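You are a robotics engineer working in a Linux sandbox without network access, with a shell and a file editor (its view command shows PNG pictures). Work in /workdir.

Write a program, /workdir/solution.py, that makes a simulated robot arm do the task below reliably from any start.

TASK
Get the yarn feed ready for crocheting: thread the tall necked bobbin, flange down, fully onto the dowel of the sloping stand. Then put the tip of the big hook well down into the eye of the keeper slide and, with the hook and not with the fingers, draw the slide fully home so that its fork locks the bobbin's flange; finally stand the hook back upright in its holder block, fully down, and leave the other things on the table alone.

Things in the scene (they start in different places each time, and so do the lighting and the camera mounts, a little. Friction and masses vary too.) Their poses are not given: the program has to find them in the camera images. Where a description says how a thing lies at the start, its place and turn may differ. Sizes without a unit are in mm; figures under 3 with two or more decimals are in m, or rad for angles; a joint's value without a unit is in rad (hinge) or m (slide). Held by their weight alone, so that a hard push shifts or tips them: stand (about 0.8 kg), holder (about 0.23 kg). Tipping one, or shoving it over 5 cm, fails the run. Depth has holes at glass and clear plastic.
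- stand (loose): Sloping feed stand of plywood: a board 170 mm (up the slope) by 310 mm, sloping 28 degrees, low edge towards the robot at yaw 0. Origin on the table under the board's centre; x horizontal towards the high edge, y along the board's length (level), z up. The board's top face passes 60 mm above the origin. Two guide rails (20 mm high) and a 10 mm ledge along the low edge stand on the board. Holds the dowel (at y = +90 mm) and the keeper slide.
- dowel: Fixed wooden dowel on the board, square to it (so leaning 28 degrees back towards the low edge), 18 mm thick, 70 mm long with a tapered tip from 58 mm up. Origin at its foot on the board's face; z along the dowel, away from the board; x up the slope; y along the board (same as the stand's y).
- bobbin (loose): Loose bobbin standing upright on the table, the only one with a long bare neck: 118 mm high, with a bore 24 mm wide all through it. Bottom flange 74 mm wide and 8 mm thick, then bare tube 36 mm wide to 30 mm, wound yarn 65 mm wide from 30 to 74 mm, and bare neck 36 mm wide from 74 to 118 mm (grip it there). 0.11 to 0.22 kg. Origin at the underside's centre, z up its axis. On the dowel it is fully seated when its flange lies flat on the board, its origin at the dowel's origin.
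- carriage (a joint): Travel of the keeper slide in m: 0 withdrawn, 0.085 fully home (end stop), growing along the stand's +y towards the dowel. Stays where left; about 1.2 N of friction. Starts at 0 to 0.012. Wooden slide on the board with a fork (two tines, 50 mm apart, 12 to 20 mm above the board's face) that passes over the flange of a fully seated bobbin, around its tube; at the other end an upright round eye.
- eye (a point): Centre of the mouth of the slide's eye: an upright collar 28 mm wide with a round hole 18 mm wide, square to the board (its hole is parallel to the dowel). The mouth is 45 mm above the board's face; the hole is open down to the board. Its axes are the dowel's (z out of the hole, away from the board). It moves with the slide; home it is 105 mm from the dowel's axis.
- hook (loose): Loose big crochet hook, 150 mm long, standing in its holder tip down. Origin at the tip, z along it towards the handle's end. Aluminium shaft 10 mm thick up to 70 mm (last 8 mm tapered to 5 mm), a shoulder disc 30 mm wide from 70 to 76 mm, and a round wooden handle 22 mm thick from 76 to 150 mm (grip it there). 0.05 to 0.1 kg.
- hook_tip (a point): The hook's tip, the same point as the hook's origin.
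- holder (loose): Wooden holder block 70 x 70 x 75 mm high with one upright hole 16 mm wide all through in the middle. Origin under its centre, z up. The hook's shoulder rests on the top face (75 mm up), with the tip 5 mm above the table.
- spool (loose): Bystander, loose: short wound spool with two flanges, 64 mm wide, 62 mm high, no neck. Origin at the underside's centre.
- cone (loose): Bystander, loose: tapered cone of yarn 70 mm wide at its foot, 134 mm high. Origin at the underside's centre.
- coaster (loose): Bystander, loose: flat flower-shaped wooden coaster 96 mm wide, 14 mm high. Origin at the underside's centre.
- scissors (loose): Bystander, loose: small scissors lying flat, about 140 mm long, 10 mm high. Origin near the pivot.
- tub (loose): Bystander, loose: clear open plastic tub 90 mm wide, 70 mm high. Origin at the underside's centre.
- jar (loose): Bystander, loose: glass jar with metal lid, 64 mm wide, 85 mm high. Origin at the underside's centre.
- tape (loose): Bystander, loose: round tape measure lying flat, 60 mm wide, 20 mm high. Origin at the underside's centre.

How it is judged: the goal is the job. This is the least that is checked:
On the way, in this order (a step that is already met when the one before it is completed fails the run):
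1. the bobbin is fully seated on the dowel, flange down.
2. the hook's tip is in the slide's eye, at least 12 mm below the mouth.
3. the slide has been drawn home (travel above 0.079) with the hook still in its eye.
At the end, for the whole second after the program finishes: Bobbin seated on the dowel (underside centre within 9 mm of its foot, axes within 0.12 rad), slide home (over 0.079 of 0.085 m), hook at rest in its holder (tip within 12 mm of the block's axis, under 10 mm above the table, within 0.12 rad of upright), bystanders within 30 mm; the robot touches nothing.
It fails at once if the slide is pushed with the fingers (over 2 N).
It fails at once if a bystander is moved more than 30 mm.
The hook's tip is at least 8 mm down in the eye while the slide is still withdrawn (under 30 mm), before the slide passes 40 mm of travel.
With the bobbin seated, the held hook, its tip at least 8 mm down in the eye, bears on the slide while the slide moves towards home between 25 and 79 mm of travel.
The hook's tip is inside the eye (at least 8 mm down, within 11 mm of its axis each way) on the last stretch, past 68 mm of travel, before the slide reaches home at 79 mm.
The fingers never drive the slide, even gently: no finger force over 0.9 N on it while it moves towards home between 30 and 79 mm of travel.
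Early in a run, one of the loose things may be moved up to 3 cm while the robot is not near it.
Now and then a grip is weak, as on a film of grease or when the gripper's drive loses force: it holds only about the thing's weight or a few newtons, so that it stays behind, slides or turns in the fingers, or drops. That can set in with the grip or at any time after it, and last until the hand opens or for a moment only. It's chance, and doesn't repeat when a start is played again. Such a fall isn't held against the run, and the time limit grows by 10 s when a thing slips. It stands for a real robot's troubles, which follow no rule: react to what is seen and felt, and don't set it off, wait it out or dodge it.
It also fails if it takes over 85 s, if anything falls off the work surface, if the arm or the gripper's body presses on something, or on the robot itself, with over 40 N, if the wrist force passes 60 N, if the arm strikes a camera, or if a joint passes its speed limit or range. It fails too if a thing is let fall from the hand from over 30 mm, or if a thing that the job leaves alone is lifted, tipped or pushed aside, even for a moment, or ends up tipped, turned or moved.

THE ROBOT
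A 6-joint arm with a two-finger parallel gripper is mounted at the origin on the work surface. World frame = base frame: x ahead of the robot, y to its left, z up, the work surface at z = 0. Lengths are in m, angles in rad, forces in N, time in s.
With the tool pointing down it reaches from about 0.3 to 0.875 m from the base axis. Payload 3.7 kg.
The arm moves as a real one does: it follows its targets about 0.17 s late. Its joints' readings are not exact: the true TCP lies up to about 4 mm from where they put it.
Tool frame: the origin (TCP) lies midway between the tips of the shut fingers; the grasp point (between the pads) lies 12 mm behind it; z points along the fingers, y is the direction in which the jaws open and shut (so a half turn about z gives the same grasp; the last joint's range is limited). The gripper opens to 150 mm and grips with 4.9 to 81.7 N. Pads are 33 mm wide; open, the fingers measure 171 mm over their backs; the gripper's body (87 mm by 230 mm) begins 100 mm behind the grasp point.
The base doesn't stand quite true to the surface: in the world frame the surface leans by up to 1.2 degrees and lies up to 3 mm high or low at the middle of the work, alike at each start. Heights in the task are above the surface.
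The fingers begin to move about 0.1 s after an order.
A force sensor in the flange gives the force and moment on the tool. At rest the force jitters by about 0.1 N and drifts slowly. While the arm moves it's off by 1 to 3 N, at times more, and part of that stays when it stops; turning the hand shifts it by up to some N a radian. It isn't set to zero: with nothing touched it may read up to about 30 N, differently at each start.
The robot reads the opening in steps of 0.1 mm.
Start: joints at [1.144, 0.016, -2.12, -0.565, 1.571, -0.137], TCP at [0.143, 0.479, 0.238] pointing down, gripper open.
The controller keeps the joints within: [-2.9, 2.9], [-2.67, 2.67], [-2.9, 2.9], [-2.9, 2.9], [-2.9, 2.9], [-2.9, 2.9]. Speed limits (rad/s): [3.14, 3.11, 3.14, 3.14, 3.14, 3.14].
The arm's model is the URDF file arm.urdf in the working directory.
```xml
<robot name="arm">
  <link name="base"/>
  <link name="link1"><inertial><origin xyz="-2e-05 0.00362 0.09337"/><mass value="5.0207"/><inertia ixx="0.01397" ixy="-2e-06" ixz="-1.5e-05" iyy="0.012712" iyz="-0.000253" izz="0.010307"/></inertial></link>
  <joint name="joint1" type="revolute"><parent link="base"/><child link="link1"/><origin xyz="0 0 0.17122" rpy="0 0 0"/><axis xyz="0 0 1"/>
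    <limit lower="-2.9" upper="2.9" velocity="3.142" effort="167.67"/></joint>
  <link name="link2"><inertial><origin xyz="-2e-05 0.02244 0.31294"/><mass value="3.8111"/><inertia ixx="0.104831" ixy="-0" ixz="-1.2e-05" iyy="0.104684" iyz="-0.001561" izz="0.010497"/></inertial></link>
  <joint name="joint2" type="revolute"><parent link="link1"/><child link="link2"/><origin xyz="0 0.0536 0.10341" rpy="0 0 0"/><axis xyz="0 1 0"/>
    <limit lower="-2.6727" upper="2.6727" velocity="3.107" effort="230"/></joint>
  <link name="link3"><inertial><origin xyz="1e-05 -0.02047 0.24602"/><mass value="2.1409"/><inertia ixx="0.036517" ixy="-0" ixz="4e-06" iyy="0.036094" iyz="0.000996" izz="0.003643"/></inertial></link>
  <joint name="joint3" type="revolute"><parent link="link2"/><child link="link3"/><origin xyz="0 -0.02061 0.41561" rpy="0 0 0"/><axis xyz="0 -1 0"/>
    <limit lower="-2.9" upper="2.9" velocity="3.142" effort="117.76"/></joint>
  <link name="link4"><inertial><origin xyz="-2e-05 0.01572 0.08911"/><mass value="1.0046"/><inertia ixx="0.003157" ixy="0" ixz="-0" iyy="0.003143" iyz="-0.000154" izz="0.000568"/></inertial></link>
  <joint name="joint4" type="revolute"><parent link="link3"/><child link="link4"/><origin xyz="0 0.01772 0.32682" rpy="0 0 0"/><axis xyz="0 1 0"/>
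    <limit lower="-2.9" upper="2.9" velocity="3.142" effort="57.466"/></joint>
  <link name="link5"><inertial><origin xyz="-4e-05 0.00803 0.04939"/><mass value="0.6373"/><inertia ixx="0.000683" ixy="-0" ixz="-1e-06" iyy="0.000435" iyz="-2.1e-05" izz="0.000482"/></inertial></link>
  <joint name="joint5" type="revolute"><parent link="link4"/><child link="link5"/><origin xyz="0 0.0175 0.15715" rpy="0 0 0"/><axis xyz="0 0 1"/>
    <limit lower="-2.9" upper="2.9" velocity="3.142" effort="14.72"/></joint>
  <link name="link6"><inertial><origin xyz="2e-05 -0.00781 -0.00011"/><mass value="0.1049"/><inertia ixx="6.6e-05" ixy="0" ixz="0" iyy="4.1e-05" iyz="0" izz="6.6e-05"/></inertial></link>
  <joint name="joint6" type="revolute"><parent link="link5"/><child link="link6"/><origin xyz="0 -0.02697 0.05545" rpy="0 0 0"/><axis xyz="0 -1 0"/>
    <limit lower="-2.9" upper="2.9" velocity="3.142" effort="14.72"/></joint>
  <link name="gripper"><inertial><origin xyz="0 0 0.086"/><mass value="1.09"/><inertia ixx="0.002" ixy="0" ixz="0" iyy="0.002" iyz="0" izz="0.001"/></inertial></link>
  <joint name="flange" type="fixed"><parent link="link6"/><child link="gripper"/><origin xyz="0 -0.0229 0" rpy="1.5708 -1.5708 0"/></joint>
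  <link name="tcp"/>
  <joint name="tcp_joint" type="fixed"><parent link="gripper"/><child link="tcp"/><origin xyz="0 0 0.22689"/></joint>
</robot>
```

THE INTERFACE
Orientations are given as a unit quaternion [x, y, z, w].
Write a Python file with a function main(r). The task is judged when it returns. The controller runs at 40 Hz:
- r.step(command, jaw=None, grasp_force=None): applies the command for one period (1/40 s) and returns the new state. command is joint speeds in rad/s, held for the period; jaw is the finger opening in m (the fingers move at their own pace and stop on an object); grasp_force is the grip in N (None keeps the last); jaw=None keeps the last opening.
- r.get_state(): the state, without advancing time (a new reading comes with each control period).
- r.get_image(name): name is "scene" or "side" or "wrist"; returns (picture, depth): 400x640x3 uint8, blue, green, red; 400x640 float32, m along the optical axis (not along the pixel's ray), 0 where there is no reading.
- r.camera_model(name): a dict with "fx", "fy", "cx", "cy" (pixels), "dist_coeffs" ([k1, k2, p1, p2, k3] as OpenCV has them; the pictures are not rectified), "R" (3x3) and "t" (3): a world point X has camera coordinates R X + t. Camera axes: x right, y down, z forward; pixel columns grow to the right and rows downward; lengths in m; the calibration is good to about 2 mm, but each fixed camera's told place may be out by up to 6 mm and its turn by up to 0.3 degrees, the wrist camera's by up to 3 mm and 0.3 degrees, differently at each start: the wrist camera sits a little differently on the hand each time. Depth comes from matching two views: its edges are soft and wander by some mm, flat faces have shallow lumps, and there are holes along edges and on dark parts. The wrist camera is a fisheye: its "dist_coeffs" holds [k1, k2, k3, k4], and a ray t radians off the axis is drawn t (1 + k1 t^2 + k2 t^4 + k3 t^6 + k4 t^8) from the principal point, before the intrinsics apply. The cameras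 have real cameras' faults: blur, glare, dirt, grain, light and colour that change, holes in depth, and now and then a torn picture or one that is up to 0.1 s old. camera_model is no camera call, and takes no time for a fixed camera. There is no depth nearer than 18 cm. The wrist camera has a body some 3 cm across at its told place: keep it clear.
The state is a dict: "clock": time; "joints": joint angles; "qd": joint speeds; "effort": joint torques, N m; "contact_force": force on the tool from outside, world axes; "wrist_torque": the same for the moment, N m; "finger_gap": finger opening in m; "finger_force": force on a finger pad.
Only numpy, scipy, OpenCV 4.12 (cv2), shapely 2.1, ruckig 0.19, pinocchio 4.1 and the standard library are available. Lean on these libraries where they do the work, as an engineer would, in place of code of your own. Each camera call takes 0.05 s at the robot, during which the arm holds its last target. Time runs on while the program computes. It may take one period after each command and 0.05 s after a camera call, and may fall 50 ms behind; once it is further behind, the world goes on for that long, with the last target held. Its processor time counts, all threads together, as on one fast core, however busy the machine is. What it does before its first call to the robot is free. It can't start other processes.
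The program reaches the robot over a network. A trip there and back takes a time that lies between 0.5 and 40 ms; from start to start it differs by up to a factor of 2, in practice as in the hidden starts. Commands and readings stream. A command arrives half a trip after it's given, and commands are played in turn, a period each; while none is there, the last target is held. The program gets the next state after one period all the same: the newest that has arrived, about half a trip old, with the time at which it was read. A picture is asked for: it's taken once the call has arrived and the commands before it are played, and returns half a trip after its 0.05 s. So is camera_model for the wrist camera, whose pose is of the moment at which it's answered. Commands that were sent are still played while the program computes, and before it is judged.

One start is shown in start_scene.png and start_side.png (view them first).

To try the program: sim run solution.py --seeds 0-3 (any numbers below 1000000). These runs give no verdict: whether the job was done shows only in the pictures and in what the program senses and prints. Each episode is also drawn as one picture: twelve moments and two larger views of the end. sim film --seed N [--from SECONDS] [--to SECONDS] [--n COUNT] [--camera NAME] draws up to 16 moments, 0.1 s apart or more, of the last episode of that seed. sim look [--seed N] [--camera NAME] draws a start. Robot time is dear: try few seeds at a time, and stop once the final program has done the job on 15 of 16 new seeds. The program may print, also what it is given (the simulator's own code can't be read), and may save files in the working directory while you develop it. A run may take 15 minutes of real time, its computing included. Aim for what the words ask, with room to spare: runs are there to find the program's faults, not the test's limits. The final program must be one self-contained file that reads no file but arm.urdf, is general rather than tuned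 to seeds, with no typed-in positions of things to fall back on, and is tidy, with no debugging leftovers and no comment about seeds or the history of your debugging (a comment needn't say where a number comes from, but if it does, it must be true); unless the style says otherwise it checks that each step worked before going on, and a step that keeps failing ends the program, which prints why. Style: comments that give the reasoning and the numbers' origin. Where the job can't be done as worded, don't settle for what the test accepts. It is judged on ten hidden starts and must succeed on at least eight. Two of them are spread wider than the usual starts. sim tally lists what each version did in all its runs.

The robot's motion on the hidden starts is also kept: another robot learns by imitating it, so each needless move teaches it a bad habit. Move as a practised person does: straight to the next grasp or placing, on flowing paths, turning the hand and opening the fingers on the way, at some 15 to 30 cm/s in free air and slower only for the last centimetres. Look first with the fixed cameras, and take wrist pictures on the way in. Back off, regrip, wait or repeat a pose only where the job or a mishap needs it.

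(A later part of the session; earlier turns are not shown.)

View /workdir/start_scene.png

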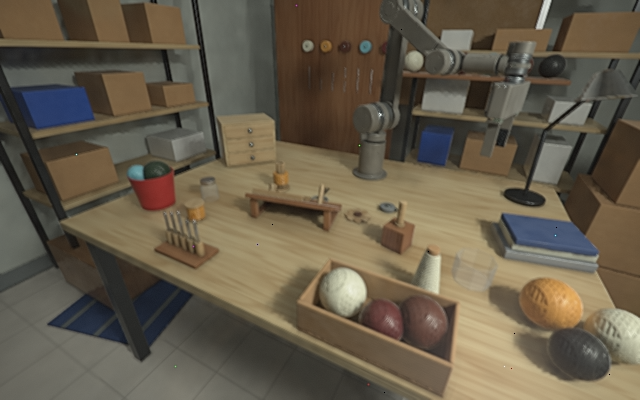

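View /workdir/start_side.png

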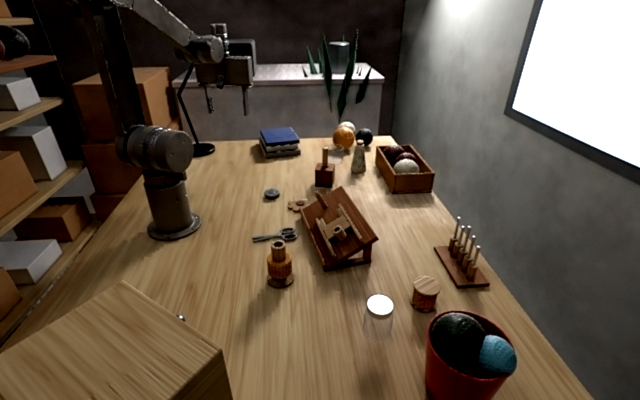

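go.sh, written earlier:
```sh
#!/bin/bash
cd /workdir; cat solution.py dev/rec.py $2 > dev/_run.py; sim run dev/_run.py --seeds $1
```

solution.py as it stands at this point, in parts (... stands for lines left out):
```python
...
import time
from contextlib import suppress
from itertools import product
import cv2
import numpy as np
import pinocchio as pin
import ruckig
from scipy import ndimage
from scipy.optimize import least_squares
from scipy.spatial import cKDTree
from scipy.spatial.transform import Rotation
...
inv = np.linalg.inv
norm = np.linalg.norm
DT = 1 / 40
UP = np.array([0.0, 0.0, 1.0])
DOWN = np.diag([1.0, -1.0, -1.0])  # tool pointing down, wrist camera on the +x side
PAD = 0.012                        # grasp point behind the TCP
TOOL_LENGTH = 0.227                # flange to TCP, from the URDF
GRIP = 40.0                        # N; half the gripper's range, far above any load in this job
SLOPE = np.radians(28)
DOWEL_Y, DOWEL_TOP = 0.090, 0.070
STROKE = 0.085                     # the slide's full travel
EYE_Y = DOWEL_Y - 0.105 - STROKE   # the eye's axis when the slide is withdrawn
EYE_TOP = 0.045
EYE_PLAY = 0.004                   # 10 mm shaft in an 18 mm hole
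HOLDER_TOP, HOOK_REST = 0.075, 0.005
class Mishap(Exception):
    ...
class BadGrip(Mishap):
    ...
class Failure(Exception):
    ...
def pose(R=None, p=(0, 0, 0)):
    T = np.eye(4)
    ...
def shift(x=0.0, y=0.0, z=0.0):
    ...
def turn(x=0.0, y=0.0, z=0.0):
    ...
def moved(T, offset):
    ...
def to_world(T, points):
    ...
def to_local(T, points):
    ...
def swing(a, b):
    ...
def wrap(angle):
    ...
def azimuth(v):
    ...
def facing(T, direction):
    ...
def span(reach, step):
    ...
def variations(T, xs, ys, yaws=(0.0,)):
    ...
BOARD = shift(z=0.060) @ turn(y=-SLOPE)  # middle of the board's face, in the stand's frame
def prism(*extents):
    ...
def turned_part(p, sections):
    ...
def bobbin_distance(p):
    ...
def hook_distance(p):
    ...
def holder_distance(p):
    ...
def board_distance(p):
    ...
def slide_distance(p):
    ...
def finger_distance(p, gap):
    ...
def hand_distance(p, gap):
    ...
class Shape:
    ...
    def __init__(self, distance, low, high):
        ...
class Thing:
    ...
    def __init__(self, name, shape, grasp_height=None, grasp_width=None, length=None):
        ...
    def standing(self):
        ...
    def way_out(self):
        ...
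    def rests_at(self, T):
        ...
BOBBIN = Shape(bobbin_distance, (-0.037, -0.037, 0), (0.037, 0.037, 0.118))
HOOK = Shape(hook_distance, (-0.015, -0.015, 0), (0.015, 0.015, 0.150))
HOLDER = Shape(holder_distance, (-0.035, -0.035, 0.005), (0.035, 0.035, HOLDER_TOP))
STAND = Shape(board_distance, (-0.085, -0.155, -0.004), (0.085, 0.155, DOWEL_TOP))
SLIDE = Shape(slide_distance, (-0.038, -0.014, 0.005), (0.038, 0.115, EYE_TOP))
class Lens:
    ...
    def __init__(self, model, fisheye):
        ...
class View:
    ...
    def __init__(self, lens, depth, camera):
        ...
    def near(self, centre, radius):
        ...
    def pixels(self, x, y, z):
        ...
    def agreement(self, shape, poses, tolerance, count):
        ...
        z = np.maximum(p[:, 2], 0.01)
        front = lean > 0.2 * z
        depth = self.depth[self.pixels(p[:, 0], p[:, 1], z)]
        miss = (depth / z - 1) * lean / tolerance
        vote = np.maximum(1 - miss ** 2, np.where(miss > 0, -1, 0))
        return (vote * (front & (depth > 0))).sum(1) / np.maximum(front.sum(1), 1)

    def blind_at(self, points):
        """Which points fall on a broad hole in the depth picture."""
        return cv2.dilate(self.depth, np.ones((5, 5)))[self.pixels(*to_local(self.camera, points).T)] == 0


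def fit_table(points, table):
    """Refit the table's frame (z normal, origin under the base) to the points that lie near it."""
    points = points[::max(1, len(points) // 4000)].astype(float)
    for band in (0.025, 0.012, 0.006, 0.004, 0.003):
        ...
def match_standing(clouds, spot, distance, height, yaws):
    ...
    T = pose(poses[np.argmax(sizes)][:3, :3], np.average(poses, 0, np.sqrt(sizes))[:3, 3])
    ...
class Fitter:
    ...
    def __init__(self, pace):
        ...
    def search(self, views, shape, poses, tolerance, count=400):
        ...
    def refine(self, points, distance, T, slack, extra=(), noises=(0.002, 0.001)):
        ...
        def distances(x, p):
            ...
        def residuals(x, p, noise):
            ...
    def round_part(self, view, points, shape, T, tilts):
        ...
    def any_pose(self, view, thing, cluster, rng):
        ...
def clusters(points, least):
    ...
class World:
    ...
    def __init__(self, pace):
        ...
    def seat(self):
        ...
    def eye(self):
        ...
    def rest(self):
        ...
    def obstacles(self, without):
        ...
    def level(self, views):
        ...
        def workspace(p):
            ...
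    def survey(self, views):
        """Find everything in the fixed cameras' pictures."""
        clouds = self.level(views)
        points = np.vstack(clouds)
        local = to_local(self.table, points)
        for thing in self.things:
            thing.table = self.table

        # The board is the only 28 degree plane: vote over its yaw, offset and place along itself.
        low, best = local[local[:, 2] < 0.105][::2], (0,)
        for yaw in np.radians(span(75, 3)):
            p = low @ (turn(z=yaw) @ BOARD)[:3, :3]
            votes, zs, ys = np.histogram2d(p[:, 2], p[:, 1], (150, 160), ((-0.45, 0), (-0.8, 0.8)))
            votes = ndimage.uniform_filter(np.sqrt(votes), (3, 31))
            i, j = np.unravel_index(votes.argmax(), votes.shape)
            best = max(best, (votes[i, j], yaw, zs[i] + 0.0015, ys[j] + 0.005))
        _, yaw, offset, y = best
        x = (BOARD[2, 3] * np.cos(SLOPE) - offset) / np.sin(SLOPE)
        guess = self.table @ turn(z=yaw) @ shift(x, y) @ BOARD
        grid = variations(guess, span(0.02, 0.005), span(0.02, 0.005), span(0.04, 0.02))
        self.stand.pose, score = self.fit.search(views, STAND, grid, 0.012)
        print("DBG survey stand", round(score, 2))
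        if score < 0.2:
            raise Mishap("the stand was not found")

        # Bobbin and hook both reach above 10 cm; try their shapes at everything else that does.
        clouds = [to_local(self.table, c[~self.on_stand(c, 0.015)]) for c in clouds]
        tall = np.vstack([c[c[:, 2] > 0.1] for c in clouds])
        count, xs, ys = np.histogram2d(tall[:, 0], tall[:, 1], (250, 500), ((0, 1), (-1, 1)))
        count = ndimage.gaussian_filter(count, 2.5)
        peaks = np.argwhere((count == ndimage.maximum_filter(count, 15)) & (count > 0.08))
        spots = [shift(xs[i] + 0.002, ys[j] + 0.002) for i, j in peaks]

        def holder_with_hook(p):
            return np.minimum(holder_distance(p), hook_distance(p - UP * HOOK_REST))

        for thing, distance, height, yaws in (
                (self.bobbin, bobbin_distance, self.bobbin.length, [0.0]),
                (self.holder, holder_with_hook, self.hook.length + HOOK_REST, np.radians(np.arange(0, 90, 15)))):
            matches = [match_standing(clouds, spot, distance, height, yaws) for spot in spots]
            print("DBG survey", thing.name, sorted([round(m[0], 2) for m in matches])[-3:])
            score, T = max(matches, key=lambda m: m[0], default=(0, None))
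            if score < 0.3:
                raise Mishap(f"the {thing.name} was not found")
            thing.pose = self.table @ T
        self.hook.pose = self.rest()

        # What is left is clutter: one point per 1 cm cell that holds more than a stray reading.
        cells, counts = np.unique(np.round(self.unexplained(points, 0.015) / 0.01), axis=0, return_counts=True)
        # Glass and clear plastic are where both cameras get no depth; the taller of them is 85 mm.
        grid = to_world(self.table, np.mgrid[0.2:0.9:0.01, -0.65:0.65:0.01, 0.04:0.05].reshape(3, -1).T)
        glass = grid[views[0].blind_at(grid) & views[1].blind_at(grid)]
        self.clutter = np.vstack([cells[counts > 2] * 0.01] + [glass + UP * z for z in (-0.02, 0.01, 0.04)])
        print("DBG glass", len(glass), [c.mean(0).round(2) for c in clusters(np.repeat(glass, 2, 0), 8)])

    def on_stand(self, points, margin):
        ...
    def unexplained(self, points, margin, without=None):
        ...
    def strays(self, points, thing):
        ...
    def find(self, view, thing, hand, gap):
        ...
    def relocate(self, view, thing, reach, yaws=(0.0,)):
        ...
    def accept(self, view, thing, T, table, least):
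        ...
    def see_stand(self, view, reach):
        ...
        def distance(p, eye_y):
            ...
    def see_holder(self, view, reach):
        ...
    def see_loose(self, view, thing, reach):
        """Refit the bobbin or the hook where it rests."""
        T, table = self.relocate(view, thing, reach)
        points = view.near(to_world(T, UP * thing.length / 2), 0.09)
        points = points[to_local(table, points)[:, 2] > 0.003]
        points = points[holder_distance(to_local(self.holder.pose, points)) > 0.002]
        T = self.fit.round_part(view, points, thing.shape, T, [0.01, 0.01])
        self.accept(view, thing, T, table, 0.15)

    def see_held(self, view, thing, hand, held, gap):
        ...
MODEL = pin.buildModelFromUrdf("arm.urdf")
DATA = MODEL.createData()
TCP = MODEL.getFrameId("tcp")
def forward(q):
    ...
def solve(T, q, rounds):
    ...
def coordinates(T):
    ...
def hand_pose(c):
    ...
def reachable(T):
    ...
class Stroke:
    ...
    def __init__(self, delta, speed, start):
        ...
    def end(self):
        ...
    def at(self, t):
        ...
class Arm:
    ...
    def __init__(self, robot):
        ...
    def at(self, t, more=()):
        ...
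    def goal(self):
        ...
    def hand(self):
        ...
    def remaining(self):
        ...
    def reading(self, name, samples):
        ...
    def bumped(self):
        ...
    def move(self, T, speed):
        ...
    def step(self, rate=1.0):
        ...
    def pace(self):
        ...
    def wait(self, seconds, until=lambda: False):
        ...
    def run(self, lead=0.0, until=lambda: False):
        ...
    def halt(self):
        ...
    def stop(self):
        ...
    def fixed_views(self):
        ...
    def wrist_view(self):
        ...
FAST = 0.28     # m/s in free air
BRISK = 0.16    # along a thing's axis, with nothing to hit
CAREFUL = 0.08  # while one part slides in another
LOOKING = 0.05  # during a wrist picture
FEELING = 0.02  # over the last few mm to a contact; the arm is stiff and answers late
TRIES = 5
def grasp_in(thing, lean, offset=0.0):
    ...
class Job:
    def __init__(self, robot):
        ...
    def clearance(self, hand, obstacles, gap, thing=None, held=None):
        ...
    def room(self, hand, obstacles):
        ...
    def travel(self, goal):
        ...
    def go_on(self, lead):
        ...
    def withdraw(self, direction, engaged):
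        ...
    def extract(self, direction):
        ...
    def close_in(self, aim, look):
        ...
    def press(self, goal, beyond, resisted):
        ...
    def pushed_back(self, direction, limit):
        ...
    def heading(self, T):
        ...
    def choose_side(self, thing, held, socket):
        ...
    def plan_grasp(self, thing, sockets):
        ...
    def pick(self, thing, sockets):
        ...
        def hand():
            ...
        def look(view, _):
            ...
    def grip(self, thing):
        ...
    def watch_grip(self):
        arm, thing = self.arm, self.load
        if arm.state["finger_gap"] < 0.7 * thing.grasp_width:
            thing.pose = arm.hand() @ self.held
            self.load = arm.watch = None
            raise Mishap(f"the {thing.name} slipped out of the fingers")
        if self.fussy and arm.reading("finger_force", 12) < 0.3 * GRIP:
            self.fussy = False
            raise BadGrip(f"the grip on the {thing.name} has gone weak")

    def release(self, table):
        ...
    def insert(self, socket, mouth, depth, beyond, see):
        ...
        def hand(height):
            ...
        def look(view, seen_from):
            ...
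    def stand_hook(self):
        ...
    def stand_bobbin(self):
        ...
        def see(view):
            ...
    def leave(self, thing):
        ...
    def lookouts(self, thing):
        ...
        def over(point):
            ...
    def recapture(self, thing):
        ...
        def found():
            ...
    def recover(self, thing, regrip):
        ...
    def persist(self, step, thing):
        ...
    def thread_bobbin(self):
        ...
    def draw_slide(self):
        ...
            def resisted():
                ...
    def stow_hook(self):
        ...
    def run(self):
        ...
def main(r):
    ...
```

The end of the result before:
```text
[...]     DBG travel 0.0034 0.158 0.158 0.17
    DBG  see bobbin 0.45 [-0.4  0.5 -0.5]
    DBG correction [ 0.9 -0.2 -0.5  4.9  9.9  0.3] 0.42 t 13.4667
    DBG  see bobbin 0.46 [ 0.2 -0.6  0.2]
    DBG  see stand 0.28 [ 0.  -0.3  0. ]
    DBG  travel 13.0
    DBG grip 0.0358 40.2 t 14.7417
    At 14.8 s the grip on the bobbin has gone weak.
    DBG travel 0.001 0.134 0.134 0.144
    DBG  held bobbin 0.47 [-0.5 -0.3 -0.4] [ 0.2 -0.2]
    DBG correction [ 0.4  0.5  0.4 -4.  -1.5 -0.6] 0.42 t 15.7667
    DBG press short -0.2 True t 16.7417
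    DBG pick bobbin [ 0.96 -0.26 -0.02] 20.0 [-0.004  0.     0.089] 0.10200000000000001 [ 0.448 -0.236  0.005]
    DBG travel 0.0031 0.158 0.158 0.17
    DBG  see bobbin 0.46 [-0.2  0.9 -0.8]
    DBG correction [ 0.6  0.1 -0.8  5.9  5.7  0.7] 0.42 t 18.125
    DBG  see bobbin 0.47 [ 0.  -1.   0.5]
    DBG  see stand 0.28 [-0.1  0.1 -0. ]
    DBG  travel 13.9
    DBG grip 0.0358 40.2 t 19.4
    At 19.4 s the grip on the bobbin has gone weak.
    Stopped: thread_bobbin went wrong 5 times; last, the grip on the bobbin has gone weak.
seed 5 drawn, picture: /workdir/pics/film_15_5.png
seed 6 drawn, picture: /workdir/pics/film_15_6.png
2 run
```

```bash
cd /workdir; python3 - <<'E'
s=open('solution.py').read()
s=s.replace('''if self.fussy and arm.reading("finger_force", 12) < 0.3 * GRIP:''','''if self.fussy and max(s["finger_force"] for s in arm.history[-12:]) < 0.4 * GRIP:''')
s=s.replace('''        T = self.fit.round_part(view, points, thing.shape, T, [0.01, 0.01])
''','''        tilt = 0.02
        if T[:3, 2] @ table[:3, 2] > np.cos(0.04):  # upright: the table's normal is the better guide
            T, tilt = pose(pin.exp3(swing(T[:3, 2], table[:3, 2])) @ T[:3, :3], T[:3, 3]), 0.0003
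        T = self.fit.round_part(view, points, thing.shape, T, [tilt, tilt])
''')
s=s.replace('''    def blind_at(self, points):
        """Which points fall on a broad hole in the depth picture."""
        return cv2.dilate(self.depth, np.ones((5, 5)))[self.pixels(*to_local(self.camera, points).T)] == 0
''','''    def unseen(self, points):
        """Which points fall on a broad hole in the depth picture, and which do so or are hidden."""
        x, y, z = to_local(self.camera, points).T
        depth = cv2.dilate(self.depth, np.ones((5, 5)))[self.pixels(x, y, z)]
        return depth == 0, depth < z - 0.02
''')
s=s.replace('''        # Glass and clear plastic are where both cameras get no depth; the taller of them is 85 mm.
''','''        # Glass and clear plastic (up to 85 mm high) are where a camera gets no depth and none sees air.
''').replace('''        glass = grid[views[0].blind_at(grid) & views[1].blind_at(grid)]
''','''        holes, unseen = zip(*[view.unseen(grid) for view in views])
        glass = self.unexplained(grid[np.any(holes, 0) & np.all(unseen, 0)], 0.03)
''')
open('solution.py','w').write(s)
E
dev/go.sh 5-10 2>&1 | cut -c1-150 | grep -v survey
```

```text
seed 5: ran (25.71 s, 0.34 s of it while the program computed)
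  peaks (forces smoothed over 0.04 s; joint_speed as a share of its limit): {'wrist_N': 9.47, 'joint_speed': 0.5}
  printed:
    file data/run_2151292021.pkl
    DBG glass 108 [array([0.58, 0.5 , 0.04]), array([ 0.53, -0.44,  0.05]), array([ 0.2 , -0.64,  0.05])]
    DBG pick bobbin [ 0.95  0.32 -0.02] 20.0 [-0.004  0.     0.089] 0.10200000000000001 [0.414 0.421 0.003]
    DBG travel 0.0204 0.238 0.168 0.168
    DBG  see bobbin 0.42 [-2.9 -0.1 -6.6]
    DBG correction [-2.4  0.4 -6.6 -4.2  3.5 -0.5] 0.4 t 2.2667
    DBG  see bobbin 0.43 [ 19.1 -13.3   0. ]
    DBG moved late
    DBG  see stand 0.0 [-47.  -46.4  -3.2]
    DBG grip 0.0358 40.2 t 3.9417
    DBG travel 0.001 0.125 0.125 0.241
    DBG  held bobbin 0.42 [-15.1  -0.1   0.3] [ 8.1 -0.1]
    DBG  see stand 0.41 [-2.7  1.6 -5.7]
    DBG  travel 2.3
    DBG correction [  -4.    -0.5   -4.5   -7.1 -140.3    4.7] 0.35 t 6.4667
    DBG  held bobbin 0.42 [ 0.2 -0.  -0. ] [-0.1  0.1]
    DBG  see stand 0.36 [0.  2.8 0.4]
    DBG  travel -0.6
    DBG correction [0.1 2.8 0.4 0.8 4.4 0.1] 0.0 t 7.3917
    DBG press short 0.8 True t 9.025
    DBG  see bobbin 0.4 [-0.9 -0.3 -1.7]
    DBG seated [[-2.9, 1.9, 1000.0], [-0.7, -0.4, -0.3]]
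    DBG pick hook [ 0.96 -0.27 -0.01] 20.0 [-0.004  0.     0.107] 0.088 [ 0.608 -0.296  0.009]
    DBG travel 0.001 0.192 0.217 0.206
    DBG  see holder 0.62 [-3.8  0.5 -5.6]
    DBG  see hook 0.63 [-1.  -0.7  0. ]
    DBG correction [-3.8 -0.4 -5.6  1.6  5.4 -0. ] 0.4 t 12.125
    DBG  see hook 0.62 [ 0.2 -0.1 -0.8]
    DBG grip 0.021400000000000002 40.2 t 13.4583
    DBG travel 0.001 0.22 0.245 0.232
    DBG  held hook 0.59 [ 0.3 -0.5 -5.5] [0.3 0.1]
    DBG  see stand 0.4 [-0.6  1.3 -1.2]
    DBG  travel -0.3
    DBG correction [-4.7  1.9  2.5  3.3 -8.5  1.8] 0.35 t 16.0833
    DBG press short 1.0 False t 17.0583
    DBG press short 0.8 True t 18.6833
    DBG  held hook 0.57 [ 0.2 -0.7 -0. ] [-0.2  0.5]
    DBG  see stand 0.46 [ 0.6 -2.2  0.8]
    DBG  travel 85.1
    DBG travel 0.001 0.229 0.254 0.231
    DBG  held hook 0.54 [-0.6  0.8 -0.1] [ 0.4 -0.4]
    DBG  see holder 0.71 [-0.6  0.1 -0.3]
    DBG correction [-0.7  0.1 -0.2 -8.5 -4.2 -1.2] 0.4 t 21.3583
    DBG press short -0.0 True t 23.1083
    DBG  see holder 0.65 [0.9 0.3 0.4]
    DBG  see hook 0.63 [-0.2 -0.7  0.5]
    DBG stowed [[-0.3, 2.5, 1000.0], [0.2, -1.4, 0.1]]
    Done: bobbin seated, slide home, hook back in its holder.
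seed 6: ran (28.57 s, 0.27 s of it while the program computed)
  peaks (forces smoothed over 0.04 s; joint_speed as a share of its limit): {'wrist_N': 8.59, 'joint_speed': 0.32}
  printed:
    file data/run_2151291896.pkl
    DBG glass 125 [array([0.59, 0.52, 0.04]), array([ 0.56, -0.45,  0.05]), array([ 0.64, -0.65,  0.05]), array([0.62, 0.6 , 0.04]), array([ 0.21, -0.
    DBG pick bobbin [ 0.96 -0.28 -0.01] 20.0 [-0.004  0.     0.089] 0.10200000000000001 [ 0.449 -0.237  0.005]
    DBG travel 0.0159 0.238 0.17 0.17
    DBG  see bobbin 0.48 [-9.1  0.1 -0.3]
    DBG correction [-7.8 -0.8 -0.2  6.6  9.5  0.6] 0.4 t 4.0167
    DBG  see bobbin 0.47 [-17.5  -9.7  -0.5]
    DBG moved late
    DBG  see stand 0.27 [-12.2   9.1  -1.4]
    DBG  travel 13.8
    DBG grip 0.0367 40.1 t 5.675
    DBG travel 0.001 0.159 0.159 0.24
    DBG  held bobbin 0.45 [-1.7  0.2  0.1] [ 0.9 -0.4]
    DBG  see stand 0.45 [ 0.5 -3.  -0.1]
    DBG  travel 13.4
    DBG correction [  0.9  -1.4  -0.7 -13.9 -14.4  -5.5] 0.37 t 8.05
    DBG press short -0.0 True t 9.75
    DBG  see bobbin 0.44 [-2.3  0.1 -1.8]
    DBG seated [[-0.6, -1.9, 1000.0], [-1.4, -0.1, -0.6]]
    DBG pick hook [ 0.96  0.28 -0.01] 20.0 [-0.004  0.     0.107] 0.088 [0.567 0.406 0.004]
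    DBG travel 0.001 0.193 0.193 0.201
    DBG  see holder 0.55 [-7.9 -0.  -0.2]
    DBG  see hook 0.61 [-0.8 -0.2 -0.1]
    DBG correction [-7.  -0.2 -0.3 -0.1  9.8  0.5] 0.4 t 12.725
    DBG  see hook 0.63 [ 0.4 -0.4 -0.3]
    DBG grip 0.021400000000000002 40.3 t 14.05
    DBG travel 0.0007 0.221 0.296 0.235
    DBG  held hook 0.56 [-0.3  0.4 -0.7] [ 0.2 -0.6]
    DBG  see stand 0.43 [-1.4  1.6 -0.2]
    DBG  travel 12.6
    DBG correction [ -1.7   1.6   0.4 -10.3  -1.9  -4.3] 0.35 t 18.15
    DBG press short 0.8 False t 19.1
    DBG press short -0.8 True t 20.65
    DBG  held hook 0.54 [ 0.5 -0.7 -0. ] [-0.2  0.5]
    DBG  see stand 0.47 [0.9 0.7 0.2]
    DBG  travel 84.6
    DBG travel 0.001 0.229 0.302 0.227
    DBG  held hook 0.53 [-0.4  0.8 -0. ] [ 0.1 -0.5]
    DBG  see holder 0.56 [-0.2  0.  -0. ]
    DBG correction [-0.1 -0.2  0.  -5.6 -5.  -1.2] 0.4 t 24.25
    DBG press short -0.1 True t 25.975
    DBG  see holder 0.69 [ 0.4  0.  -0. ]
    DBG  see hook 0.64 [ 0.   0.1 -0.2]
    DBG stowed [[2.1, -3.7, 1000.0], [0.4, -0.1, -0.3]]
    Done: bobbin seated, slide home, hook back in its holder.
seed 7: ran (27.92 s, 0.26 s of it while the program computed)
  peaks (forces smoothed over 0.04 s; joint_speed as a share of its limit): {'wrist_N': 7.74, 'joint_speed': 0.34}
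  printed:
    file data/run_2151289735.pkl
    DBG glass 96 [array([0.6 , 0.48, 0.04]), array([ 0.63, -0.5 ,  0.04]), array([ 0.21, -0.64,  0.05])]
    DBG pick bobbin [ 0.91 -0.42 -0.01] 20.0 [-0.004  0.     0.089] 0.10200000000000001 [ 0.551 -0.448  0.003]
    DBG travel 0.0152 0.238 0.167 0.167
    DBG  see bobbin 0.45 [ 3.2  1.1 -0.2]
    DBG correction [ 4.   0.4 -0.2  5.   6.1  0.3] 0.42 t 4.8167
    DBG  see bobbin 0.46 [ 0.3 -0.3  0. ]
    DBG  see stand 0.39 [20.5 10.9  1. ]
    DBG  travel 4.8
    DBG grip 0.0367 40.1 t 6.0917
    DBG travel -0.0004 0.131 0.231 0.239
    DBG  held bobbin 0.46 [-1.6  1.  -0.3] [ 1.1 -0.1]
    DBG  see stand 0.43 [ 3.7 -3.2 -2.5]
    DBG  travel 4.1
    DBG correction [  4.1  -2.2  -3.2 -13.7 -14.1  -4.9] 0.37 t 9.3917
    DBG press short 0.5 True t 11.0667
    DBG  see bobbin 0.41 [-2.3  0.  -1.9]
    DBG seated [[-0.1, 5.1, 1000.0], [-1.6, -0.2, -0.2]]
    DBG pick hook [ 0.98  0.19 -0.02] 20.0 [-0.004  0.     0.107] 0.088 [0.554 0.296 0.003]
    DBG travel 0.001 0.19 0.19 0.2
    DBG  see holder 0.64 [ 0.7 -1.4 -0.4]
    DBG  see hook 0.59 [-0.5 -0.3 -0.1]
    DBG correction [ 1.2 -1.3 -0.5 -2.6  6.1 -0.3] 0.4 t 13.4917
    DBG  see hook 0.64 [0.6 0.1 0.2]
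    DBG grip 0.021400000000000002 40.4 t 14.8167
    DBG travel 0.001 0.22 0.22 0.232
    DBG  held hook 0.57 [-0.7  1.5 -0.4] [ 0.5 -0.4]
    DBG  see stand 0.45 [-1.8  1.3 -0.9]
    DBG  travel 4.6
    DBG correction [-2.8  1.3 -0.8 -8.2 -8.  -2.9] 0.37 t 17.9167
    DBG press short 1.0 False t 18.8917
    DBG press short -1.1 True t 20.5667
    DBG  held hook 0.55 [ 0.5 -0.2  0.1] [-0.3  0.1]
    DBG  see stand 0.46 [1.2 0.3 0.8]
    DBG  travel 84.6
    DBG travel 0.001 0.225 0.3 0.225
    DBG  held hook 0.52 [-0.4 -0.2 -0.1] [0.2 0.1]
    DBG  see holder 0.69 [-0.1  0.2 -0.1]
    DBG correction [-0.3  0.4  0.   0.8 -3.9  0. ] 0.4 t 23.6
    DBG press short 0.2 True t 25.325
    DBG  see holder 0.66 [0.8 0.2 0. ]
    DBG  see hook 0.63 [-0.1  0.4 -0.2]
    DBG stowed [[-1.1, -3.9, 1000.0], [0.7, 0.1, -0.0]]
    Done: bobbin seated, slide home, hook back in its holder.
seed 8: ran (24.97 s, 0.27 s of it while the program computed)
  peaks (forces smoothed over 0.04 s; joint_speed as a share of its limit): {'wrist_N': 13.15, 'joint_speed': 0.31}
  printed:
    file data/run_2151291484.pkl
    DBG glass 121 [array([0.58, 0.43, 0.03]), array([ 0.57, -0.49,  0.04]), array([ 0.28, -0.63,  0.05])]
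    DBG pick bobbin [ 0.92  0.38 -0.02] 20.0 [-0.004  0.     0.089] 0.10200000000000001 [ 0.462  0.361 -0.003]
    DBG travel 0.0187 0.238 0.161 0.161
    DBG  see bobbin 0.43 [11.1  8.2  2.3]
    DBG correction [11.8  8.6  2.3 -2.6  5.5 -0.1] 0.4 t 2.4667
    DBG  see bobbin 0.41 [ 0.1  0.2 -0.8]
    DBG  see stand 0.09 [-1.6  9.   2.4]
    DBG grip 0.0359 40.2 t 3.825
    DBG travel 0.001 0.128 0.153 0.238
    DBG  held bobbin 0.45 [-1.8  0.8  0. ] [1.  0.3]
    DBG  see stand 0.4 [-6.1  8.9  0. ]
    DBG  travel 11.6
    DBG correction [ -8.4   4.9  -0.   19.1 -11.    7.4] 0.37 t 6.425
    DBG press short 0.8 True t 8.15
    DBG  see bobbin 0.45 [-1.3 -0.6 -1.6]
    DBG seated [[-1.1, 0.9, 1000.0], [-1.1, -0.4, 0.0]]
    DBG pick hook [ 0.96 -0.28 -0.01] 20.0 [-0.004  0.     0.107] 0.088 [ 0.484 -0.441  0.009]
    DBG travel 0.001 0.193 0.193 0.206
    DBG  see holder 0.65 [-1.3 11.4  0.6]
    DBG  see hook 0.65 [-0.6 -0.9 -0.4]
    DBG correction [-0.5  9.9  0.2  3.8  8.1  0.2] 0.4 t 11.4
    DBG  see hook 0.62 [0.4 0.2 0.1]
    DBG grip 0.021400000000000002 40.4 t 12.775
    DBG travel 0.001 0.226 0.226 0.234
    DBG  held hook 0.54 [-0.1  0.9 -0.2] [0.  0.2]
    DBG  see stand 0.42 [-1.1  2.8 -0.6]
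    DBG  travel 9.1
    DBG correction [-0.3 -1.  -0.3  3.2  4.7  1.6] 0.35 t 15.45
    DBG press short 1.0 False t 16.4
    DBG press short 0.4 True t 17.95
    DBG  held hook 0.54 [ 0.6 -0.5 -0.5] [-0.3  0.2]
    DBG  see stand 0.45 [ 0.9 -2.5  0.6]
    DBG  travel 86.1
    DBG travel 0.001 0.228 0.228 0.232
    DBG  held hook 0.55 [-1.2  1.1  0.4] [ 0.5 -0.5]
    DBG  see holder 0.67 [-0.5 -0.6 -0.2]
    DBG correction [ -0.4  -0.9  -0.6 -10.2  -6.9  -1.3] 0.4 t 20.65
    DBG press short 0.1 True t 22.375
    DBG  see holder 0.66 [ 0.8 -0.2  0.2]
    DBG  see hook 0.64 [ 0.1 -0.5 -0.4]
    DBG stowed [[0.8, -1.0, 1000.0], [-0.9, -0.1, -0.4]]
    Done: bobbin seated, slide home, hook back in its holder.
seed 9: ran (26.78 s, 0.27 s of it while the program computed)
  peaks (forces smoothed over 0.04 s; joint_speed as a share of its limit): {'wrist_N': 8.99, 'joint_speed': 0.48}
  printed:
    file data/run_2151600730.pkl
    DBG glass 145 [array([0.6 , 0.47, 0.04]), array([ 0.55, -0.44,  0.04]), array([ 0.66, -0.65,  0.04]), array([ 0.21, -0.64,  0.04])]
    DBG pick bobbin [ 0.86 -0.51 -0.01] 20.0 [-0.004  0.     0.089] 0.10200000000000001 [ 0.488 -0.245 -0.001]
    DBG travel 0.0196 0.238 0.164 0.164
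    DBG  see bobbin 0.47 [-12.5  17.6   3.1]
    DBG correction [-12.1  18.1   3.1  -3.5   2.7  -0.8] 0.42 t 4.075
    DBG  see bobbin 0.46 [-0.2 -0.2  0.2]
    DBG  see stand 0.48 [-5.6  3.   2.1]
    DBG  travel 8.4
    DBG grip 0.0368 40.1 t 5.5
    DBG travel 0.001 0.206 0.206 0.238
    DBG  held bobbin 0.46 [-2.3 -0.1 -0. ] [ 1.  -0.3]
    DBG  see stand 0.46 [ 3.2 -4.3 -0.6]
    DBG  travel 10.1
    DBG correction [  3.8  -3.   -0.6  -6.1 -18.1  -3.6] 0.37 t 8.25
    DBG press short 0.8 True t 9.9
    DBG  see bobbin 0.44 [-2.4 -0.8 -2.1]
    DBG seated [[0.9, 2.0, 1000.0], [-2.2, -0.5, 0.1]]
    DBG pick hook [ 0.96  0.29 -0.01] 20.0 [-0.004  0.     0.107] 0.088 [0.54  0.245 0.002]
    DBG travel 0.001 0.192 0.217 0.199
    DBG  see holder 0.48 [ 3.3 -6.6  0.9]
    DBG  see hook 0.61 [-0.  -0.5 -0.4]
    DBG correction [ 3.6 -5.9  0.4 -6.2  2.5 -0.9] 0.4 t 12.3
    DBG  see hook 0.64 [-0.5  0.  -0.5]
    DBG grip 0.021400000000000002 40.4 t 13.6583
    DBG travel 0.001 0.22 0.32 0.232
    DBG  held hook 0.57 [-1.4 -0.2 -0. ] [ 0.3 -0.3]
    DBG  see stand 0.43 [-2.   1.6 -0.6]
    DBG  travel 8.9
    DBG correction [-1.1  1.1 -0.3 -3.1 -5.2 -1.6] 0.37 t 16.9583
    DBG press short 0.9 False t 17.9333
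    DBG press short -1.1 True t 19.5583
    DBG  held hook 0.54 [ 0.5 -0.3  0. ] [-0.2  0.2]
    DBG  see stand 0.47 [0.6 0.8 0.6]
    DBG  travel 84.6
    DBG travel 0.0008 0.226 0.3 0.225
    DBG  held hook 0.56 [-0.2 -0.  -0.3] [0.  0.1]
    DBG  see holder 0.55 [ 0.3 -0.3 -0.1]
    DBG correction [ 0.3 -0.3  0.2  1.  -1.7  0.1] 0.4 t 22.3333
    DBG press short -1.4 False t 24.1833
    DBG  see holder 0.67 [0.1 0.1 0. ]
    DBG  see hook 0.65 [-0.6 -0.6  1.3]
    DBG stowed [[3.7, -0.4, 1000.0], [-0.1, -0.5, -0.2]]
    Done: bobbin seated, slide home, hook back in its holder.
seed 10: ran (25.15 s, 0.28 s of it while the program computed)
  peaks (forces smoothed over 0.04 s; joint_speed as a share of its limit): {'wrist_N': 15.07, 'joint_speed': 0.34}
  printed:
    file data/run_2151625138.pkl
    DBG glass 138 [array([0.58, 0.5 , 0.05]), array([ 0.56, -0.51,  0.05]), array([ 0.67, -0.65,  0.05]), array([ 0.21, -0.64,  0.05])]
    DBG pick bobbin [ 0.96  0.27 -0.01] 20.0 [-0.004  0.     0.089] 0.10200000000000001 [0.5   0.415 0.006]
    DBG travel 0.0208 0.238 0.171 0.171
    DBG  see bobbin 0.45 [-11.   -0.2 -10.6]
    DBG correction [-10.2   0.2 -10.6  -3.2   5.9  -0.3] 0.42 t 2.4833
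    DBG  see bobbin 0.44 [ 0.6 -0.1  0.2]
    DBG  see stand 0.2 [-5.2  2.7 -8.7]
    DBG grip 0.0358 40.2 t 3.8333
    DBG travel 0.001 0.125 0.175 0.246
    DBG  held bobbin 0.44 [-1.5  2.6 -0.2] [ 0.9 -0.1]
    DBG  see stand 0.37 [-20.2  13.4 -10.8]
    DBG  travel 7.9
    DBG correction [-19.6  12.2 -11.1 -10.4 -11.6  -3.5] 0.37 t 6.2333
    DBG  held bobbin 0.44 [ 0.3 -0.1 -0.2] [-0.2  0.1]
    DBG  see stand 0.43 [0.4 1.1 0.1]
    DBG  travel 6.9
    DBG correction [0.6 1.1 0.4 1.4 4.8 0.2] 0.0 t 7.1333
    DBG press short 0.7 True t 8.7667
    DBG  see bobbin 0.45 [-2.   0.4 -1.8]
    DBG seated [[2.0, 2.9, 1000.0], [-1.8, 0.4, 0.1]]
    DBG pick hook [ 0.95 -0.3  -0.01] 20.0 [-0.004  0.     0.107] 0.088 [ 0.488 -0.239  0.013]
    DBG travel 0.001 0.19 0.215 0.21
    DBG  see holder 0.62 [-5.8  1.  -8.4]
    DBG  see hook 0.62 [-0.9  0.5  0.1]
    DBG correction [-5.7  1.1 -8.3  2.3  5.8  0. ] 0.4 t 11.975
    DBG  see hook 0.64 [ 0.5 -0.2  0.7]
    DBG grip 0.021400000000000002 40.5 t 13.35
    DBG travel 0.001 0.222 0.222 0.231
    DBG  held hook 0.54 [-0.9  2.4  0.3] [0.4 0.1]
    DBG  see stand 0.43 [-1.5  1.7 -0.6]
    DBG  travel 6.8
    DBG correction [-2.  -0.9 -0.9 -0.5 -7.3  0.3] 0.37 t 15.8
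    DBG press short 1.0 False t 16.775
    DBG press short -0.2 True t 18.375
    DBG  held hook 0.55 [-0.6  0.1 -0.2] [ 0.3 -0.2]
    DBG  see stand 0.49 [ 0.4 -2.   0.8]
    DBG  travel 86.7
    DBG travel 0.001 0.224 0.224 0.227
    DBG  held hook 0.56 [ 1.   0.7 -0.1] [-0.5 -0.4]
    DBG  see holder 0.7 [0.2 0.2 0.1]
    DBG correction [-0.   0.2  0.3 -3.8  9.2 -1.1] 0.4 t 20.85
    DBG press short 0.5 True t 22.55
    DBG  see holder 0.57 [ 0.2 -2.7  0.4]
    DBG  see hook 0.65 [ 0.2 -0.4  0.2]
    DBG stowed [[2.8, -2.4, 1000.0], [1.1, 2.0, 0.3]]
    Done: bobbin seated, slide home, hook back in its holder.
seed 5 drawn, picture: /workdir/pics/film_21_5.png
seed 6 drawn, picture: /workdir/pics/film_21_6.png
seed 7 drawn, picture: /workdir/pics/film_21_7.png
seed 8 drawn, picture: /workdir/pics/film_21_8.png
seed 9 drawn, picture: /workdir/pics/film_21_9.png
seed 10 drawn, picture: /workdir/pics/film_21_10.png
6 run
```

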